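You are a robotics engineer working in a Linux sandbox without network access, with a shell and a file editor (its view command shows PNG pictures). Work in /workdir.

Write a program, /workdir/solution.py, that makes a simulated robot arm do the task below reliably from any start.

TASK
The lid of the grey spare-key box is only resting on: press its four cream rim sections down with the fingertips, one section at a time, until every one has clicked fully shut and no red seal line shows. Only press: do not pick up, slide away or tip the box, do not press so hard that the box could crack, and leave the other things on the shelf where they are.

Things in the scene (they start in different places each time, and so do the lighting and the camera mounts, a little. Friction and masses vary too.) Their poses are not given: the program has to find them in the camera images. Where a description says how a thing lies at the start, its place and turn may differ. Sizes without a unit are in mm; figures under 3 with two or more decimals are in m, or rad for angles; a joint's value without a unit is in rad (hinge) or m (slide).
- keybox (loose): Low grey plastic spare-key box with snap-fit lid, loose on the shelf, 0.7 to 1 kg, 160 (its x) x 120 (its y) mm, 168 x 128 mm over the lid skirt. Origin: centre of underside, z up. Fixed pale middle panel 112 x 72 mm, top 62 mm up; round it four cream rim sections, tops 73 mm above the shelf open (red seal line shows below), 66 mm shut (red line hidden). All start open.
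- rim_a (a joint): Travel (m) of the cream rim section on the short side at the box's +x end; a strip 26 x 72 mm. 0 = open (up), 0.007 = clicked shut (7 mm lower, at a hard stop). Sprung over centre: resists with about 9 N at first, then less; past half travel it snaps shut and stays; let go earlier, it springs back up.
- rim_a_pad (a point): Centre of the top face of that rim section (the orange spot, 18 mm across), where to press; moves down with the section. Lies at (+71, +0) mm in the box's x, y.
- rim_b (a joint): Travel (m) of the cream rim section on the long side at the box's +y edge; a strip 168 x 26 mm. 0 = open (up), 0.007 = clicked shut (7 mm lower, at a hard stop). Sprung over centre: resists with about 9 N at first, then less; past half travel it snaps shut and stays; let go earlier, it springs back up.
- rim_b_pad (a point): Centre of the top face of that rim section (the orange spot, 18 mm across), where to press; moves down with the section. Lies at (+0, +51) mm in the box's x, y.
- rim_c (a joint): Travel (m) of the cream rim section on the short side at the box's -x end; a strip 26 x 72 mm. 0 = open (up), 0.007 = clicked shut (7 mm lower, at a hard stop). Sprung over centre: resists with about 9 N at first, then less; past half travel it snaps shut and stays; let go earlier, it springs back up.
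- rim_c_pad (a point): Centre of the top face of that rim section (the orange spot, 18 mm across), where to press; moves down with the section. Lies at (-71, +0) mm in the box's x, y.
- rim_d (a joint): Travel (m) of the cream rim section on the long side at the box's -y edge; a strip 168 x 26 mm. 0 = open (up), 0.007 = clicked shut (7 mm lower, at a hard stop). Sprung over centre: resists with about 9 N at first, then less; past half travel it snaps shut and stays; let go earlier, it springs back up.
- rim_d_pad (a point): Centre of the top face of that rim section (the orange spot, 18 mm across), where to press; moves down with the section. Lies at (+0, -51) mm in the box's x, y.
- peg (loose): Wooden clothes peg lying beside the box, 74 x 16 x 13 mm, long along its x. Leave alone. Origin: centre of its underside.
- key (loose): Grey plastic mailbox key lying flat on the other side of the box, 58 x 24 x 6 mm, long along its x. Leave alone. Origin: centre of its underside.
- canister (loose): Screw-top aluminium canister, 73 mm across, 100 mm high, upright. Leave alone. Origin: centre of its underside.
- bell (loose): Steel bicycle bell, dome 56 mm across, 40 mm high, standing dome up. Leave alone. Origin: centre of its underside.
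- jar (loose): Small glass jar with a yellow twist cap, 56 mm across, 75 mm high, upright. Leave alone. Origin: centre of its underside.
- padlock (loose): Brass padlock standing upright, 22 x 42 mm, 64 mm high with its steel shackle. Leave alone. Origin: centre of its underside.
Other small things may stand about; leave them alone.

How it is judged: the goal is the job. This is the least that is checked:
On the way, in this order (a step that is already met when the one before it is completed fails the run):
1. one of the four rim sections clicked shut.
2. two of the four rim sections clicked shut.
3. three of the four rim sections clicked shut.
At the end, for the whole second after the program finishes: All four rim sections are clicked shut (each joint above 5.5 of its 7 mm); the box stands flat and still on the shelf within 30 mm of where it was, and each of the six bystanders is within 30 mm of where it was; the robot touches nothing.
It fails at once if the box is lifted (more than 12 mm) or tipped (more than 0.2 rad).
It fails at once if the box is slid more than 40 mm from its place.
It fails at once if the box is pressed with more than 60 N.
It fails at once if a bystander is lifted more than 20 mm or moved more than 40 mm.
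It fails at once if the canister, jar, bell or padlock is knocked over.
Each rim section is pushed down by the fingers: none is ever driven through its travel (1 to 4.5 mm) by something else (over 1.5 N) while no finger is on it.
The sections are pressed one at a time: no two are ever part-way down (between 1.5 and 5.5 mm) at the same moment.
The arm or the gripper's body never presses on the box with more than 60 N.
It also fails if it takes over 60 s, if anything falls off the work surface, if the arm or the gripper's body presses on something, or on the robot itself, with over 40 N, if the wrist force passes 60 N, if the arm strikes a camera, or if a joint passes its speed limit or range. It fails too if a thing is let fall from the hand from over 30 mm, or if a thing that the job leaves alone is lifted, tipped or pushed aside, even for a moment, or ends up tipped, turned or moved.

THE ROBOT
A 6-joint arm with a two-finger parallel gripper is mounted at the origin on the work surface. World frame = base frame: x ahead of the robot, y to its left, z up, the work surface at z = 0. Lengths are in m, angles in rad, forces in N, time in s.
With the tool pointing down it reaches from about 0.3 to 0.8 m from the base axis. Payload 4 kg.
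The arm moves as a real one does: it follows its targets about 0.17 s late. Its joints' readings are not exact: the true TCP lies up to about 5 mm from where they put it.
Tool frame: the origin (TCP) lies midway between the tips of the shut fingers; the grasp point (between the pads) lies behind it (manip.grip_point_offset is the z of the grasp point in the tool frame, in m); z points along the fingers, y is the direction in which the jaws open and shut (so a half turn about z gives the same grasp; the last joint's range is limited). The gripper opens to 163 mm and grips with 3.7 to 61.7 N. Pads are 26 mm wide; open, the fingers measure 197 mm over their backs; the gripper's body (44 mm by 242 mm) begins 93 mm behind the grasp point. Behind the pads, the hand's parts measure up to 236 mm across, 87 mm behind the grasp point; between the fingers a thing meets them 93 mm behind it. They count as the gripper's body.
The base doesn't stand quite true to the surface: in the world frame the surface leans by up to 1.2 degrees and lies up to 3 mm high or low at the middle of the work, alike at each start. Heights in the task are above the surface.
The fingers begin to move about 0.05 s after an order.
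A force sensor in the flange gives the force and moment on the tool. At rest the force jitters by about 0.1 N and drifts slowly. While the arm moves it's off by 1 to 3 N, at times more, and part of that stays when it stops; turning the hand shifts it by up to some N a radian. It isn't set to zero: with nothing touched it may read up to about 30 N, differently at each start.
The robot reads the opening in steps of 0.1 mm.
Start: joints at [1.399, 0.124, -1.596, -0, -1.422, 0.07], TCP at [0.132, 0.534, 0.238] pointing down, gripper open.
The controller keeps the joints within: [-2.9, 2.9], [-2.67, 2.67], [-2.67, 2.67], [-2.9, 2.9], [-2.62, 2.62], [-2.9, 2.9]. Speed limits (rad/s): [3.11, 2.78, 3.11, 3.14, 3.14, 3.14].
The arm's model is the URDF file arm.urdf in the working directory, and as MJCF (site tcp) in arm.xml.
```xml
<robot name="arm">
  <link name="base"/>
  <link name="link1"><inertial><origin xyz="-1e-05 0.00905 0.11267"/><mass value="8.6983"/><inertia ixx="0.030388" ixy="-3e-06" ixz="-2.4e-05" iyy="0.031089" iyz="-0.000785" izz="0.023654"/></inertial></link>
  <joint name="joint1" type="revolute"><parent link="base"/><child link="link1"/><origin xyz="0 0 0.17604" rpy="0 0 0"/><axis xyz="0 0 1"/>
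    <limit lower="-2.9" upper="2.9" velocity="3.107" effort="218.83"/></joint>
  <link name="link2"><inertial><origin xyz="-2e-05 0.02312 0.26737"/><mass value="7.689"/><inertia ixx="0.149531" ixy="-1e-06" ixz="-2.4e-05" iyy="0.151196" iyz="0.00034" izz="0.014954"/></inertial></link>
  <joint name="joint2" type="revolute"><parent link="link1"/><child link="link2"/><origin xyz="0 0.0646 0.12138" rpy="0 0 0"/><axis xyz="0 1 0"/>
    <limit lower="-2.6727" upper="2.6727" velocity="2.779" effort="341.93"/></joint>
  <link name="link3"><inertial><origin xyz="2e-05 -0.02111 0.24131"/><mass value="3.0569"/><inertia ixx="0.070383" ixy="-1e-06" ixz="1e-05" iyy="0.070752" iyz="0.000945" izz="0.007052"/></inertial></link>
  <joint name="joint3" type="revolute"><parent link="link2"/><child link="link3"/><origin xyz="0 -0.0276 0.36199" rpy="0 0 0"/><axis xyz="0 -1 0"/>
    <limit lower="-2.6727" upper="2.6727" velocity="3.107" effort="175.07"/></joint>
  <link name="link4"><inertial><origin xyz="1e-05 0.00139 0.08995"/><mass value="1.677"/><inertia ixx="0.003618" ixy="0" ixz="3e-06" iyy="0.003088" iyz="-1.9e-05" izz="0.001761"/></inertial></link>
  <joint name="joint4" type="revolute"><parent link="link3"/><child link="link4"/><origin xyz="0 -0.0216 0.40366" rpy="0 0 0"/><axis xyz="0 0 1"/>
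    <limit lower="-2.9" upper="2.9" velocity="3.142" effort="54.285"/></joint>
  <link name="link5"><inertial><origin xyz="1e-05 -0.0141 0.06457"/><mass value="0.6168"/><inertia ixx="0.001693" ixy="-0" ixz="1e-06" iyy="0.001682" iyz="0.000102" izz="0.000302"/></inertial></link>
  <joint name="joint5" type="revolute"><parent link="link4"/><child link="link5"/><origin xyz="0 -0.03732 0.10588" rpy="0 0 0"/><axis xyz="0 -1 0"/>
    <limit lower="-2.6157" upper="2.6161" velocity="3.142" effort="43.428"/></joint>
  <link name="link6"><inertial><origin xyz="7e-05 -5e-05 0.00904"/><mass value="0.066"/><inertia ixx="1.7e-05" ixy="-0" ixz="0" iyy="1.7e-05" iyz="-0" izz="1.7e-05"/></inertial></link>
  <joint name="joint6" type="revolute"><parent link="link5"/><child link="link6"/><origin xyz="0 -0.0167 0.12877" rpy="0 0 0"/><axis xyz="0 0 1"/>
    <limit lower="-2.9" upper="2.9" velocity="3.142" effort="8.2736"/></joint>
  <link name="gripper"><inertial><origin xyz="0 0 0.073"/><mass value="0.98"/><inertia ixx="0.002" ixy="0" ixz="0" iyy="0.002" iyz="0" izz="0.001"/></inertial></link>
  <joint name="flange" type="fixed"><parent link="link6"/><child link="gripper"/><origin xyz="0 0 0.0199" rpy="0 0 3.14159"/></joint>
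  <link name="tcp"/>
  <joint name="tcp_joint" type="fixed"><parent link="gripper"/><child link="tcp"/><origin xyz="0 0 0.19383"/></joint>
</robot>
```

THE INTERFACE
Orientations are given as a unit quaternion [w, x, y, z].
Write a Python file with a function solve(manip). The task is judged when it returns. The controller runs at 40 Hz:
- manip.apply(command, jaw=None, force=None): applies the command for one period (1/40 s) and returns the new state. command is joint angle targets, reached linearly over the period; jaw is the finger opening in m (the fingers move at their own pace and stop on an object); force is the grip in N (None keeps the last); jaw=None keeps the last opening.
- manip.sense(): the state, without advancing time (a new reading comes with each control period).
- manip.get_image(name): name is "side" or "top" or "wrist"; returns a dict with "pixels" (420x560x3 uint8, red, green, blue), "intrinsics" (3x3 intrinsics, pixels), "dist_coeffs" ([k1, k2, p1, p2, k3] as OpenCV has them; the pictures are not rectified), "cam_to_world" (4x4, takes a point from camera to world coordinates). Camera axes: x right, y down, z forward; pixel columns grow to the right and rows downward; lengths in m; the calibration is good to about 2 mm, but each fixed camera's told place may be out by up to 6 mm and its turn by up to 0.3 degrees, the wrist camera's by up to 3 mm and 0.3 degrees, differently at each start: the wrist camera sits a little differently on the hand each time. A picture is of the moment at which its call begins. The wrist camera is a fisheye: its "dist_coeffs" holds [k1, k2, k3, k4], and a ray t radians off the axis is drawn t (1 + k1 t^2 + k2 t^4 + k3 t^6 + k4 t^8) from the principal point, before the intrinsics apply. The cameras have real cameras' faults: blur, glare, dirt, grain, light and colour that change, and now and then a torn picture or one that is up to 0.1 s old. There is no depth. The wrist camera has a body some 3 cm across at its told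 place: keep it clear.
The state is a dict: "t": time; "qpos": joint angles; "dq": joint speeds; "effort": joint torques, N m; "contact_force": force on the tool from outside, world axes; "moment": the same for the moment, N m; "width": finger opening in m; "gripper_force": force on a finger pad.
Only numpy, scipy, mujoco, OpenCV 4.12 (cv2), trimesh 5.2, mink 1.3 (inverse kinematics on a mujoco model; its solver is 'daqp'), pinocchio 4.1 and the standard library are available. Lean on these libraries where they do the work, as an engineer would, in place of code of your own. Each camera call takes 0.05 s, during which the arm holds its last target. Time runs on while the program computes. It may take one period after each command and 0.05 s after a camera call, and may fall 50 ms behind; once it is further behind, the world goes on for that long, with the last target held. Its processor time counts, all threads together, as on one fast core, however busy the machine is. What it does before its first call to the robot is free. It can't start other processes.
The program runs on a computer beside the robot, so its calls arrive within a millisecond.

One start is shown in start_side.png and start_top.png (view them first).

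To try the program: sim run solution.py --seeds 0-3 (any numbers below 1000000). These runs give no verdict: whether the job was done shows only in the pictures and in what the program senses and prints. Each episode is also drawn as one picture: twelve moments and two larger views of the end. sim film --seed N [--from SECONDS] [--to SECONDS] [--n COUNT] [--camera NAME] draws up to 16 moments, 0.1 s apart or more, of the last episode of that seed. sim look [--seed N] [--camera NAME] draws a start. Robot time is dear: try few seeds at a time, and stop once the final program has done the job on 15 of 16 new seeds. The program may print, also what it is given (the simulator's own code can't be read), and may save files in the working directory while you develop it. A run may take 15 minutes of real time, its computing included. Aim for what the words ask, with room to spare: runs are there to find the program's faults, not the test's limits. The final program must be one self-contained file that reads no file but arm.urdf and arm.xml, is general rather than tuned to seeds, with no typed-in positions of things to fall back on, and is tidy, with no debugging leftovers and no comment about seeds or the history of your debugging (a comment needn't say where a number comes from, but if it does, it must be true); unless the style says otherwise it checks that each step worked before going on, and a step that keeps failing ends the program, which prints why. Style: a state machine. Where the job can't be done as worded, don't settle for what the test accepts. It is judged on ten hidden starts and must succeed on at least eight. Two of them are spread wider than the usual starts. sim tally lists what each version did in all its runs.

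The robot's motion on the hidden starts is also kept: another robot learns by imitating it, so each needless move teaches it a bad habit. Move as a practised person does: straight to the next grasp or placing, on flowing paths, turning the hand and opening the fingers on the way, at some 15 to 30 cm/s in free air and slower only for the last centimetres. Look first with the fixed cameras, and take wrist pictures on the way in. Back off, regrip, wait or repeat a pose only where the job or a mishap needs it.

View /workdir/start_side.png

View /workdir/start_top.png

```bash
cd /workdir; ls -la; cat arm.xml; sim --help; sim run --help; sim look --help; nproc
```

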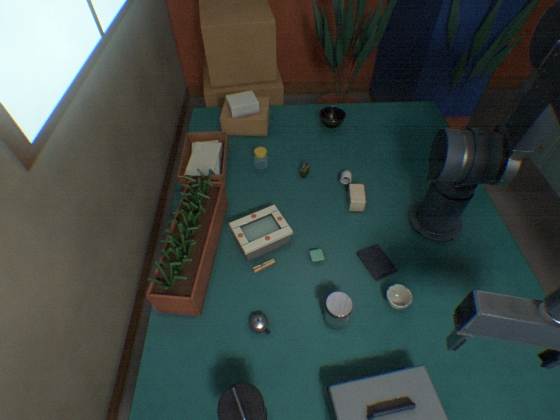

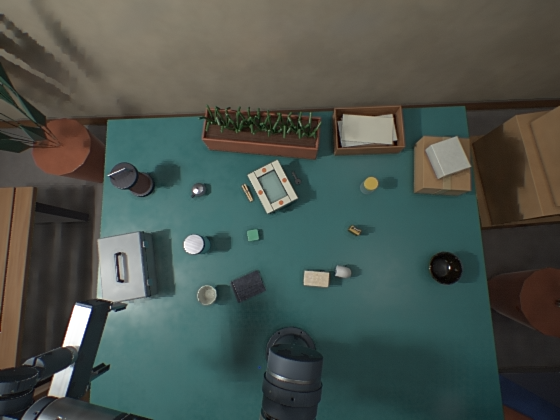

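```text
total 604
drwxr-xr-x  3 agent agent   4096 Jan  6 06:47 .
drwxr-xr-x 23 root  root    4096 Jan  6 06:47 ..
-rw-r--r--  1 agent agent   3061 Jan  1  1970 arm.urdf
-rw-r--r--  1 agent agent   2092 Jan  1  1970 arm.xml
drwxr-xr-x  2 agent agent   4096 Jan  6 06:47 pics
-rw-r--r--  1 agent agent 335010 Jan  1  1970 start_side.png
-rw-r--r--  1 agent agent 258802 Jan  1  1970 start_top.png
<mujoco model="arm">
  <compiler angle="radian" eulerseq="XYZ"/>
  <worldbody>
    <body name="link1" pos="0 0 0.17604" euler="0 0 0">
      <joint name="joint1" axis="0 0 1" range="-2.9 2.9" armature="6.97"/>
      <inertial pos="-1e-05 0.00905 0.11267" mass="8.6983" fullinertia="0.030388 0.031089 0.023654 -3e-06 -2.4e-05 -0.000785"/>
      <body name="link2" pos="0 0.0646 0.12138" euler="0 0 0">
        <joint name="joint2" axis="0 1 0" range="-2.6727 2.6727" armature="19"/>
        <inertial pos="-2e-05 0.02312 0.26737" mass="7.689" fullinertia="0.149531 0.151196 0.014954 -1e-06 -2.4e-05 0.00034"/>
        <body name="link3" pos="0 -0.0276 0.36199" euler="0 0 0">
          <joint name="joint3" axis="0 -1 0" range="-2.6727 2.6727" armature="6.48"/>
          <inertial pos="2e-05 -0.02111 0.24131" mass="3.0569" fullinertia="0.070383 0.070752 0.007052 -1e-06 1e-05 0.000945"/>
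          <body name="link4" pos="0 -0.0216 0.40366" euler="0 0 0">
            <joint name="joint4" axis="0 0 1" range="-2.9 2.9" armature="0.36"/>
            <inertial pos="1e-05 0.00139 0.08995" mass="1.677" fullinertia="0.003618 0.003088 0.001761 0 3e-06 -1.9e-05"/>
            <body name="link5" pos="0 -0.03732 0.10588" euler="0 0 0">
              <joint name="joint5" axis="0 -1 0" range="-2.6157 2.6161" armature="0.337"/>
              <inertial pos="1e-05 -0.0141 0.06457" mass="0.6168" fullinertia="0.001693 0.001682 0.000302 -0 1e-06 0.000102"/>
              <body name="link6" pos="0 -0.0167 0.12877" euler="0 0 0">
                <joint name="joint6" axis="0 0 1" range="-2.9 2.9" armature="0.021"/>
                <inertial pos="7e-05 -5e-05 0.00904" mass="0.066" fullinertia="1.7e-05 1.7e-05 1.7e-05 -0 0 -0"/>
                <body name="gripper" pos="0 0 0.0199" euler="0 0 3.14159">
                  <inertial pos="0 0 0.073" mass="0.98" diaginertia="0.002 0.002 0.001"/>
                  <site name="tcp" pos="0 0 0.19383"/>
                </body>
              </body>
            </body>
          </body>
        </body>
      </body>
    </body>
  </worldbody>
</mujoco>usage: sim [-h] {run,look,film,tally} ...

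positional arguments:
  {run,look,film,tally}

options:
  -h, --help            show this help message and exit
usage: sim run [-h] [--seeds SEEDS] [--film] program

positional arguments:
  program

options:
  -h, --help     show this help message and exit
  --seeds SEEDS
  --film
usage: sim look [-h] [--seed SEED] [--camera CAMERA]

options:
  -h, --help       show this help message and exit
  --seed SEED
  --camera CAMERA
4
```

```bash
cd /workdir; mkdir -p dev; cat > dev/grab.py <<'E'
import numpy as np, pickle, time, os
def solve(manip):
    d={n:manip.get_image(n) for n in ("top","side","wrist")}
    d['s']=manip.sense()
    print(d['s'], manip.grip_point_offset, [a for a in dir(manip) if not a.startswith('_')])
    for n in ("top","side","wrist"): print(n,{k:v for k,v in d[n].items() if k!='pixels'})
    pickle.dump(d,open('dev/g_%d.pkl'%(time.time_ns()//1000),'wb'))
E
time sim run dev/grab.py --seeds 0-1; ls dev pics; sim look --seed 2
```

```text
seed 0: ran (1.45 s)
  peaks (forces smoothed over 0.04 s; joint_speed as a share of its limit): {'wrist_N': 0.04, 'joint_speed': 0.0}
  printed:
    {'t': 0.15, 'qpos': array([ 1.39931147e+00,  1.24345803e-01, -1.59599515e+00,  5.28607216e-05,
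           -1.42180498e+00,  7.02997340e-02]), 'dq': array([-1.95731071e-03, -6.64126562e-04, -1.76388848e-03,  4.90986683e-04,
            5.87331337e-05, -5.44428482e-04]), 'effort': array([-3.54159387e-01, -2.85636530e+01,  3.03484597e+01, -8.57338772e-01,
            4.97484501e-03,  4.74786531e-03]), 'contact_force': array([ 2.97302594,  5.73186755, -9.53568726]), 'moment': array([ 0.14736313, -0.17433347, -0.06958805]), 'gripper_force': 0.0, 'width': 0.163314} -0.0115 ['Unreachable', 'apply', 'get_image', 'grip_point_offset', 'sense']
    top {'intrinsics': array([[304.71 ,   0.   , 283.595],
           [  0.   , 304.71 , 213.175],
           [  0.   ,   0.   ,   1.   ]]), 'dist_coeffs': array([0., 0., 0., 0., 0.]), 'cam_to_world': array([[-0.00724581, -0.98574821,  0.16807133,  0.34086699],
           [-0.99994605,  0.0058916 , -0.00855463, -0.00756273],
           [ 0.00744251, -0.16812425, -0.98573772,  1.20047584],
           [ 0.        ,  0.        ,  0.        ,  1.        ]])}
    side {'intrinsics': array([[343.6125 ,   0.     , 283.945  ],
           [  0.     , 343.0525 , 212.02875],
           [  0.     ,   0.     ,   1.     ]]), 'dist_coeffs': array([-5.397e-02,  6.045e-02, -7.000e-05,  4.300e-04, -1.970e-02]), 'cam_to_world': array([[-0.99936661,  0.00210732, -0.03552388,  0.57381522],
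           [ 0.02457729,  0.7628028 , -0.64616395,  0.72122994],
           [ 0.02573604, -0.64662776, -0.76237143,  0.9423471 ],
           [ 0.        ,  0.        ,  0.        ,  1.        ]])}
    wrist {'intrinsics': array([[366.8875,   0.    , 279.5   ],
           [  0.    , 366.625 , 209.5   ],
           [  0.    ,   0.    ,   1.    ]]), 'dist_coeffs': array([-0.012,  0.   ,  0.   ,  0.   ]), 'cam_to_world': array([[ 9.70893280e-01, -2.32906988e-01, -5.58621047e-02,
             1.68868956e-01],
           [-2.39512390e-01, -9.43889059e-01, -2.27392301e-01,
             5.94604007e-01],
           [ 2.33626387e-04,  2.34153323e-01, -9.72199654e-01,
             4.11544771e-01],
           [ 0.00000000e+00,  0.00000000e+00,  0.00000000e+00,
             1.00000000e+00]])}
seed 1: ran (1.45 s)
  peaks (forces smoothed over 0.04 s; joint_speed as a share of its limit): {'wrist_N': 0.04, 'joint_speed': 0.0}
  printed:
    {'t': 0.15, 'qpos': array([ 1.39930285e+00,  1.24337765e-01, -1.59599361e+00,  4.84189338e-05,
           -1.42180203e+00,  7.03030208e-02]), 'dq': array([-0.0008607 ,  0.00041626,  0.00090732, -0.00327977,  0.00023361,
           -0.00021519]), 'effort': array([-3.48967707e-01, -2.85560433e+01,  3.03559957e+01, -8.55352501e-01,
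            3.25153975e-03, -4.91010054e-03]), 'contact_force': array([ 0.90711067, -5.46207501, -2.45660694]), 'moment': array([-0.06673035,  0.00993108, -0.04549596]), 'gripper_force': 0.0, 'width': 0.163314} -0.0115 ['Unreachable', 'apply', 'get_image', 'grip_point_offset', 'sense']
    top {'intrinsics': array([[304.71 ,   0.   , 283.595],
           [  0.   , 304.71 , 213.175],
           [  0.   ,   0.   ,   1.   ]]), 'dist_coeffs': array([0., 0., 0., 0., 0.]), 'cam_to_world': array([[-0.01985427, -0.98412933,  0.17633849,  0.32360291],
           [-0.99980202,  0.0193114 , -0.0047943 ,  0.00312869],
           [ 0.00131287, -0.17639877, -0.98431791,  1.2216745 ],
           [ 0.        ,  0.        ,  0.        ,  1.        ]])}
    side {'intrinsics': array([[343.6125 ,   0.     , 283.945  ],
           [  0.     , 343.0525 , 212.02875],
           [  0.     ,   0.     ,   1.     ]]), 'dist_coeffs': array([-5.397e-02,  6.045e-02, -7.000e-05,  4.300e-04, -1.970e-02]), 'cam_to_world': array([[-0.9980639 ,  0.04927206, -0.0379568 ,  0.57354657],
           [ 0.06214291,  0.76455338, -0.64155778,  0.73563974],
           [-0.00259087, -0.64267441, -0.76613503,  0.95668863],
           [ 0.        ,  0.        ,  0.        ,  1.        ]])}
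    wrist {'intrinsics': array([[366.8875,   0.    , 279.5   ],
           [  0.    , 366.625 , 209.5   ],
           [  0.    ,   0.    ,   1.    ]]), 'dist_coeffs': array([-0.012,  0.   ,  0.   ,  0.   ]), 'cam_to_world': array([[ 9.70893280e-01, -2.32906988e-01, -5.58621047e-02,
             1.68867709e-01],
           [-2.39512390e-01, -9.43889059e-01, -2.27392301e-01,
             5.94604429e-01],
           [ 2.33626387e-04,  2.34153323e-01, -9.72199654e-01,
             4.11546425e-01],
           [ 0.00000000e+00,  0.00000000e+00,  0.00000000e+00,
             1.00000000e+00]])}
2 run
dev:
g_1799218082410650.pkl
g_1799218082425170.pkl
grab.py

pics:
picture: /workdir/pics/look_1.png

real	0m3.343s
user	0m0.023s
sys	0m0.004s
```

```bash
cd /workdir; sed -i '/print/d' dev/grab.py; sim run dev/grab.py --seeds 2-15 >/dev/null; cat > dev/sheet.py <<'E'
import pickle,glob,cv2,numpy as np
fs=sorted(glob.glob('dev/g_*.pkl'))
for n in ('top','side'):
    ims=[pickle.load(open(f,'rb'))[n]['pixels'][60:330,130:430,::-1] for f in fs]
    ims=[cv2.resize(i,None,fx=1.5,fy=1.5,interpolation=cv2.INTER_CUBIC) for i in ims]
    cv2.imwrite('dev/sheet_%s.png'%n,np.vstack([np.hstack(ims[i:i+4]) for i in range(0,16,4)]))
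cv2.imwrite('dev/w.png',cv2.resize(pickle.load(open(fs[0],'rb'))['wrist']['pixels'][:,:,::-1],None,fx=2,fy=2))
E
python3 dev/sheet.py
```

View /workdir/dev/sheet_top.png

View /workdir/dev/sheet_side.png

View /workdir/dev/w.png

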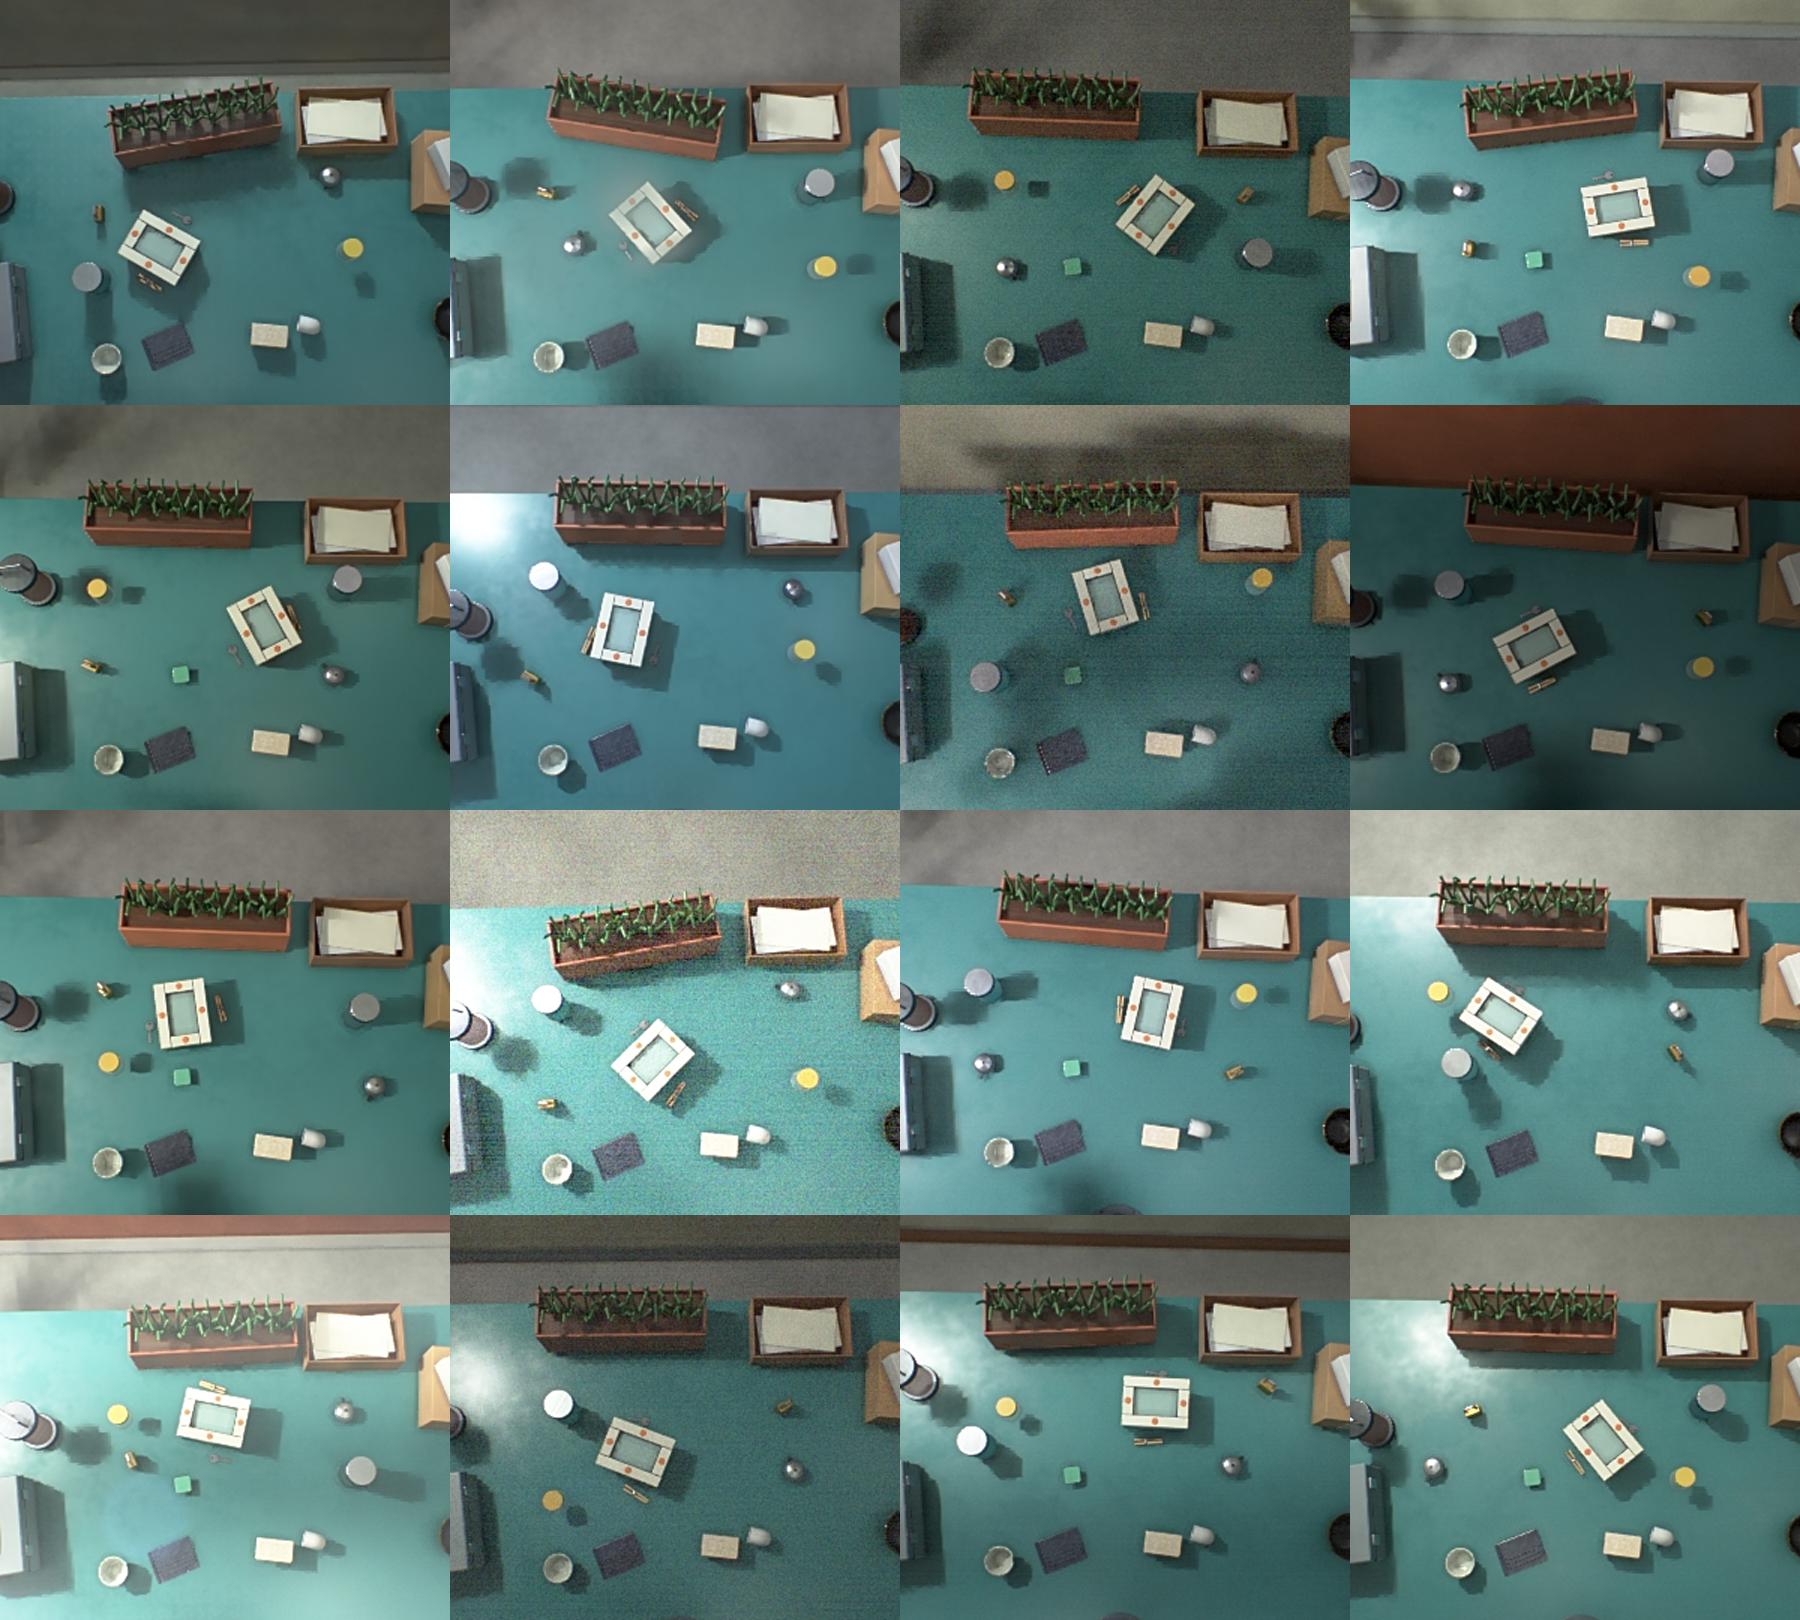

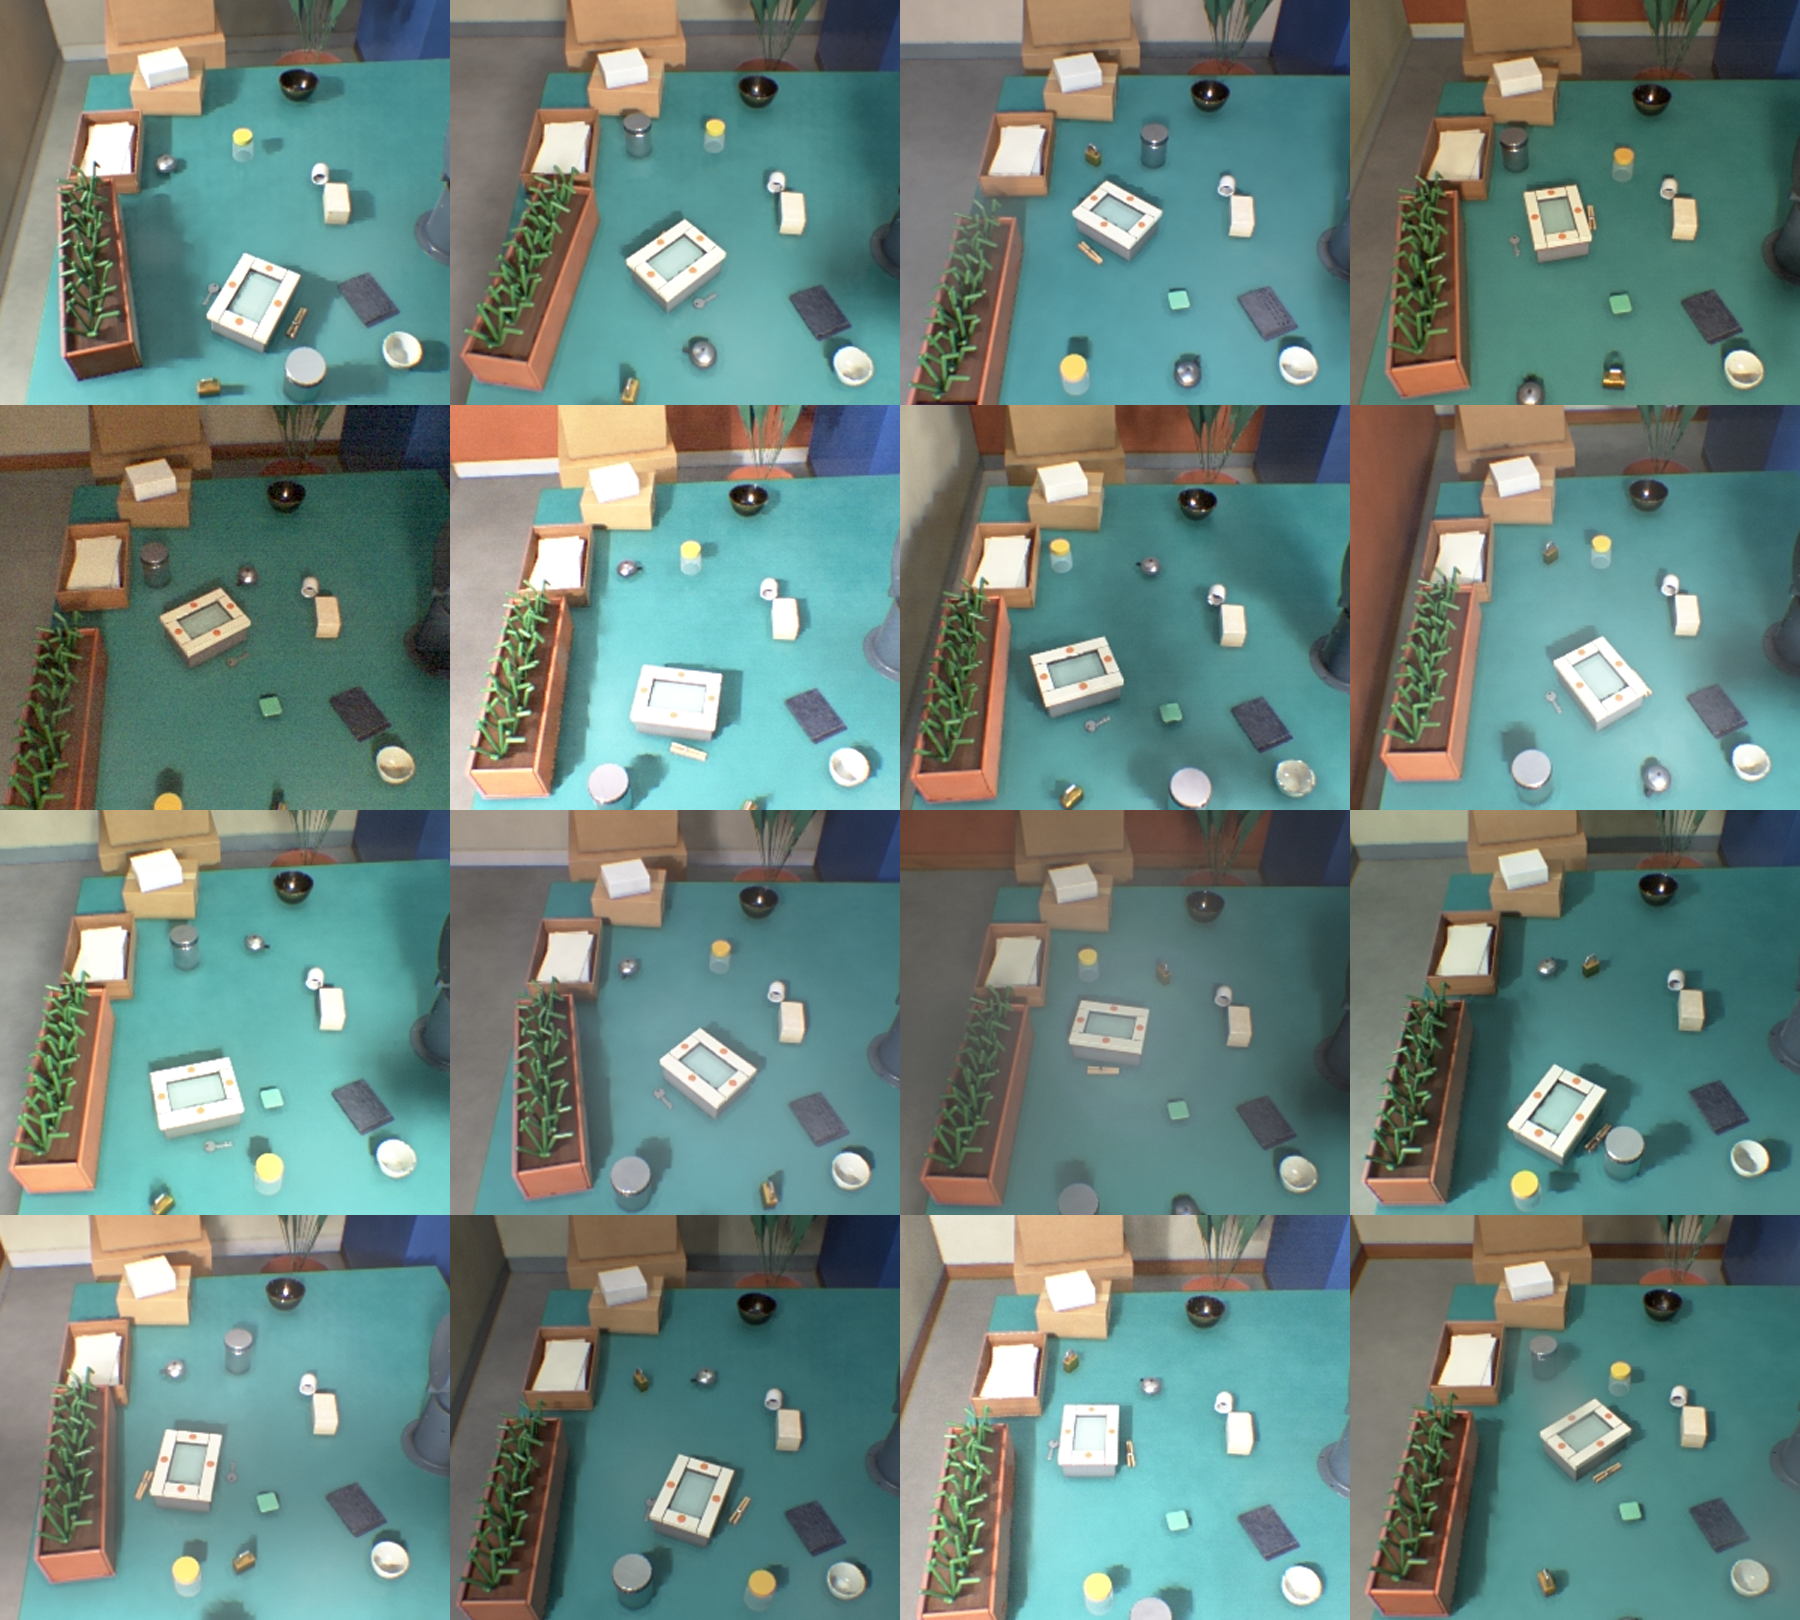

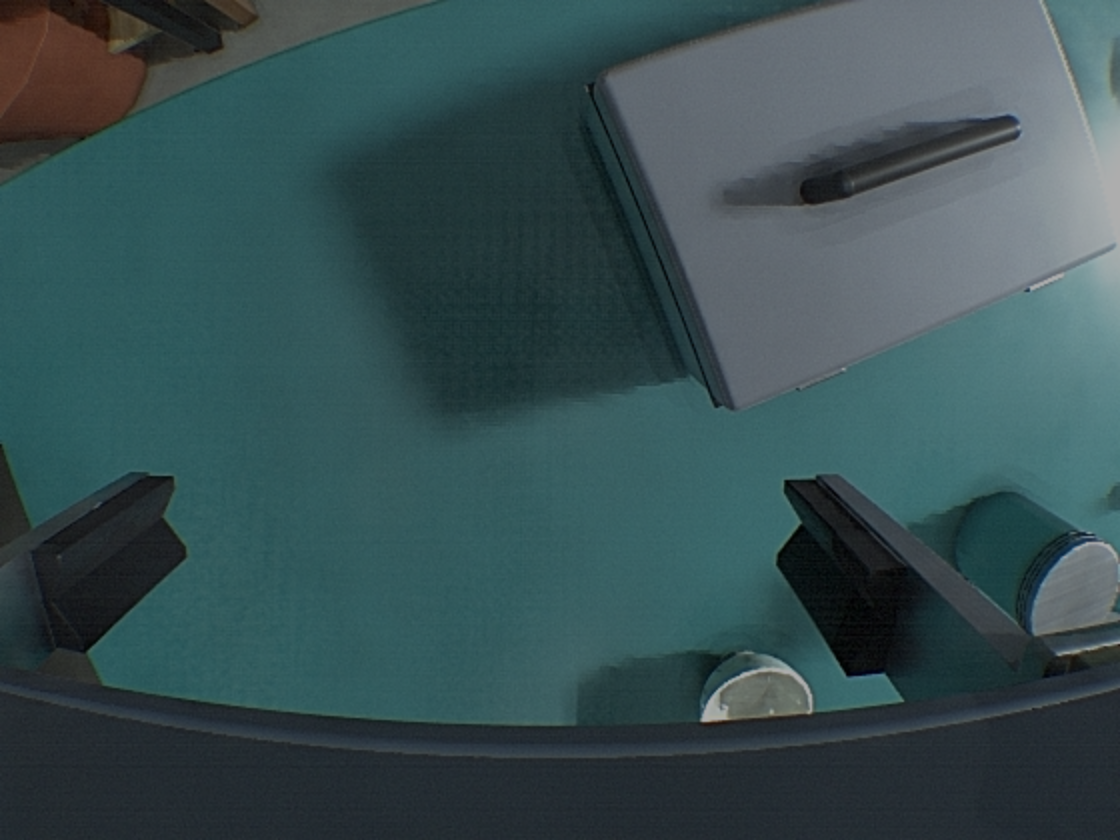

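```bash
cd /workdir; cat > dev/vis.py <<'E'
import cv2, numpy as np
cv2.setNumThreads(1)
LID=np.array([0.168,0.128]); PANEL=np.array([0.112,0.072]); OPEN_Z=0.073; SPOT_R=0.009
PADS=np.array([[0.071,0],[0,0.051],[-0.071,0],[0,-0.051]])
def project(shot,pts,fisheye=False):
    T=shot['cam_to_world']; c=(pts-T[:3,3])@T[:3,:3]
    K=shot['intrinsics']; D=np.asarray(shot['dist_coeffs'],float)
    f=cv2.fisheye.projectPoints if fisheye else cv2.projectPoints
    return f(c.reshape(-1,1,3),np.zeros(3),np.zeros(3),K,D)[0].reshape(pts.shape[:-1]+(2,))
def plan_view(shot,corner,shape,step,fisheye=False):
    T=shot['cam_to_world']; R=T[:3,:3].T
    H=np.column_stack([R[:,0]*step,R[:,1]*step,R@(corner-T[:3,3])])
    f=cv2.initUndistortRectifyMap
    mx,my=f(shot['intrinsics'],np.asarray(shot['dist_coeffs'],float),np.linalg.inv(H),np.eye(3),shape,cv2.CV_32FC1)
    return cv2.remap(shot['pixels'],mx,my,cv2.INTER_LINEAR).astype(np.float32)
STEP=0.004
def templates():
    n=57; s=4
    g=(np.arange(n*s)-(n*s-1)/2)*STEP/s
    X,Y=np.meshgrid(g,g); out=[]
    for yaw in np.arange(0,np.pi,np.pi/36):
        u=X*np.cos(yaw)+Y*np.sin(yaw); v=-X*np.sin(yaw)+Y*np.cos(yaw)
        box=lambda size:(abs(u)<size[0]/2)&(abs(v)<size[1]/2)
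        rim=box(LID)&~box(PANEL); 
        spots=sum(np.hypot(u-p[0],v-p[1])<SPOT_R for p in PADS)>0
        sh=lambda m:cv2.resize(m.astype(np.float32),(n,n),interpolation=cv2.INTER_AREA)
        out.append((yaw,sh(rim),sh(spots),sh(rim&~spots),sh(box(LID+0.024)),sh(box(LID-0.008)&~box(PANEL+0.008))))
    return out
TP=templates()
def find(shot):
    corner=np.array([0.15,-0.55,OPEN_Z])
    v=plan_view(shot,corner,(190,275),STEP)
    red=v[...,0]; orange=(v[...,0]-v[...,2])/(v[...,0]+v[...,2]+20)
    best=[]
    for yaw,rim,spots,cream,m1,m2 in TP:
        a=cv2.matchTemplate(red,rim,cv2.TM_CCOEFF_NORMED)
        _,s,_,(i,j)=cv2.minMaxLoc(a)
        p=orange[j:j+57,i:i+57]; k=m2>0.5
        s2=np.corrcoef(p[k],spots[k])[0,1]
        best.append((s,s2,corner[0]+(i+28)*STEP,corner[1]+(j+28)*STEP,yaw))
    best.sort(key=lambda b:-b[0]-b[1])
    far=[b for b in best if np.hypot(b[2]-best[0][2],b[3]-best[0][3])>0.05]
    return best[0],far[:1]
if __name__=='__main__':
    import glob,pickle,time
    for f in sorted(glob.glob('dev/g_*.pkl')):
        d=pickle.load(open(f,'rb'))
        for n in('top','side'):
            t=time.time(); b,far=find(d[n]); print(n,np.round(b,3),np.round(far,2),round(time.time()-t,3))
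    d=[pickle.load(open(f,'rb')) for f in sorted(glob.glob('dev/g_*.pkl'))][6]
    cv2.imwrite('dev/w.png',np.hstack([cv2.resize(d['top']['pixels'][60:270,180:390,::-1],None,fx=4,fy=4,interpolation=cv2.INTER_CUBIC),cv2.resize(d['side']['pixels'][130:340,110:320,::-1],None,fx=4,fy=4,interpolation=cv2.INTER_CUBIC)]))
    for n in ('top','side'): print(d[n]['cam_to_world'])
E
python3 dev/vis.py
```

View /workdir/dev/w.png

```text
top [0.878 0.952 0.49  0.182 1.047] [[ 0.32  0.11  0.32 -0.13  2.88]] 0.028
side [0.779 0.812 0.494 0.174 1.047] [[ 0.39  0.06  0.33 -0.1   1.92]] 0.025
top [0.811 0.801 0.554 0.062 0.698] [[ 0.37  0.02  0.33 -0.13  1.92]] 0.025
side [0.791 0.856 0.546 0.062 0.698] [[ 0.38  0.05  0.32 -0.09  1.83]] 0.025
top [ 0.85   0.881  0.582 -0.078  2.531] [[0.36 0.06 0.51 0.43 1.13]] 0.025
side [ 0.802  0.87   0.582 -0.07   2.531] [] 0.024
top [ 0.854  0.895  0.578 -0.082  1.745] [[ 0.36 -0.04  0.46  0.36  0.35]] 0.024
side [ 0.785  0.838  0.574 -0.082  1.745] [[ 0.35 -0.05  0.26  0.37  0.44]] 0.025
top [ 0.877  0.922  0.562 -0.082  0.524] [[ 0.37  0.    0.32 -0.13  1.92]] 0.025
side [ 0.832  0.88   0.566 -0.078  0.524] [] 0.025
top [0.851 0.904 0.542 0.134 2.967] [[ 0.4   0.    0.32 -0.12  1.92]] 0.025
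side [0.632 0.87  0.542 0.134 2.967] [[ 0.38  0.02  0.33 -0.09  1.92]] 0.024
top [0.859 0.857 0.638 0.05  0.349] [[ 0.38 -0.17  0.75  0.09  1.66]] 0.025
side [0.816 0.791 0.638 0.054 0.349] [] 0.025
top [0.862 0.936 0.502 0.094 2.094] [[ 0.38 -0.07  0.27  0.33  0.09]] 0.025
side [0.752 0.662 0.494 0.09  2.094] [[ 0.39  0.03  0.52 -0.31  0.  ]] 0.025
top [0.876 0.938 0.598 0.134 0.175] [[ 0.35  0.04  0.32 -0.13  2.01]] 0.025
side [0.737 0.853 0.598 0.138 0.175] [] 0.025
top [0.768 0.936 0.494 0.062 2.356] [[ 0.42 -0.05  0.33 -0.13  1.83]] 0.026
side [0.837 0.895 0.49  0.07  2.356] [] 0.026
top [ 0.855  0.94   0.586 -0.074  2.967] [[ 0.39 -0.05  0.69  0.43  1.57]] 0.026
side [ 0.837  0.827  0.586 -0.062  2.967] [] 0.025
top [0.799 0.887 0.594 0.19  0.96 ] [[ 0.31  0.12  0.32 -0.13  2.88]] 0.025
side [0.801 0.881 0.594 0.19  1.047] [[ 0.38  0.05  0.33 -0.1   1.92]] 0.026
top [0.789 0.877 0.602 0.05  1.396] [[ 0.39 -0.06  0.26  0.34  0.17]] 0.025
side [0.813 0.912 0.614 0.046 1.396] [[0.34 0.07 0.38 0.39 0.09]] 0.025
top [0.859 0.906 0.514 0.114 1.222] [[ 0.39 -0.01  0.33 -0.12  1.92]] 0.026
side [0.83  0.775 0.506 0.11  1.222] [[ 0.31  0.02  0.33 -0.11  2.44]] 0.025
top [ 0.866  0.923  0.626 -0.074  1.571] [[ 0.33 -0.11  0.26  0.35  0.26]] 0.024
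side [ 0.669  0.865  0.63  -0.078  1.571] [[ 0.33  0.07  0.63 -0.3   2.97]] 0.024
top [ 0.867  0.94   0.534 -0.046  0.698] [[ 0.4   0.    0.32 -0.12  1.92]] 0.026
side [ 0.826  0.89   0.53  -0.046  0.698] [[ 0.38  0.05  0.32 -0.09  1.92]] 0.025
[[ 0.01268975 -0.98827517  0.15215504  0.36064608]
 [-0.99987971 -0.01389867 -0.00688433 -0.01106372]
 [ 0.00891837 -0.15204938 -0.98833266  1.21480024]
 [ 0.          0.          0.          1.        ]]
[[-0.99859173  0.01842958 -0.04974851  0.57411905]
 [ 0.04651929  0.75499206 -0.65408176  0.7218666 ]
 [ 0.02550528 -0.6554749  -0.75478615  0.95560262]
 [ 0.          0.          0.          1.        ]]
```

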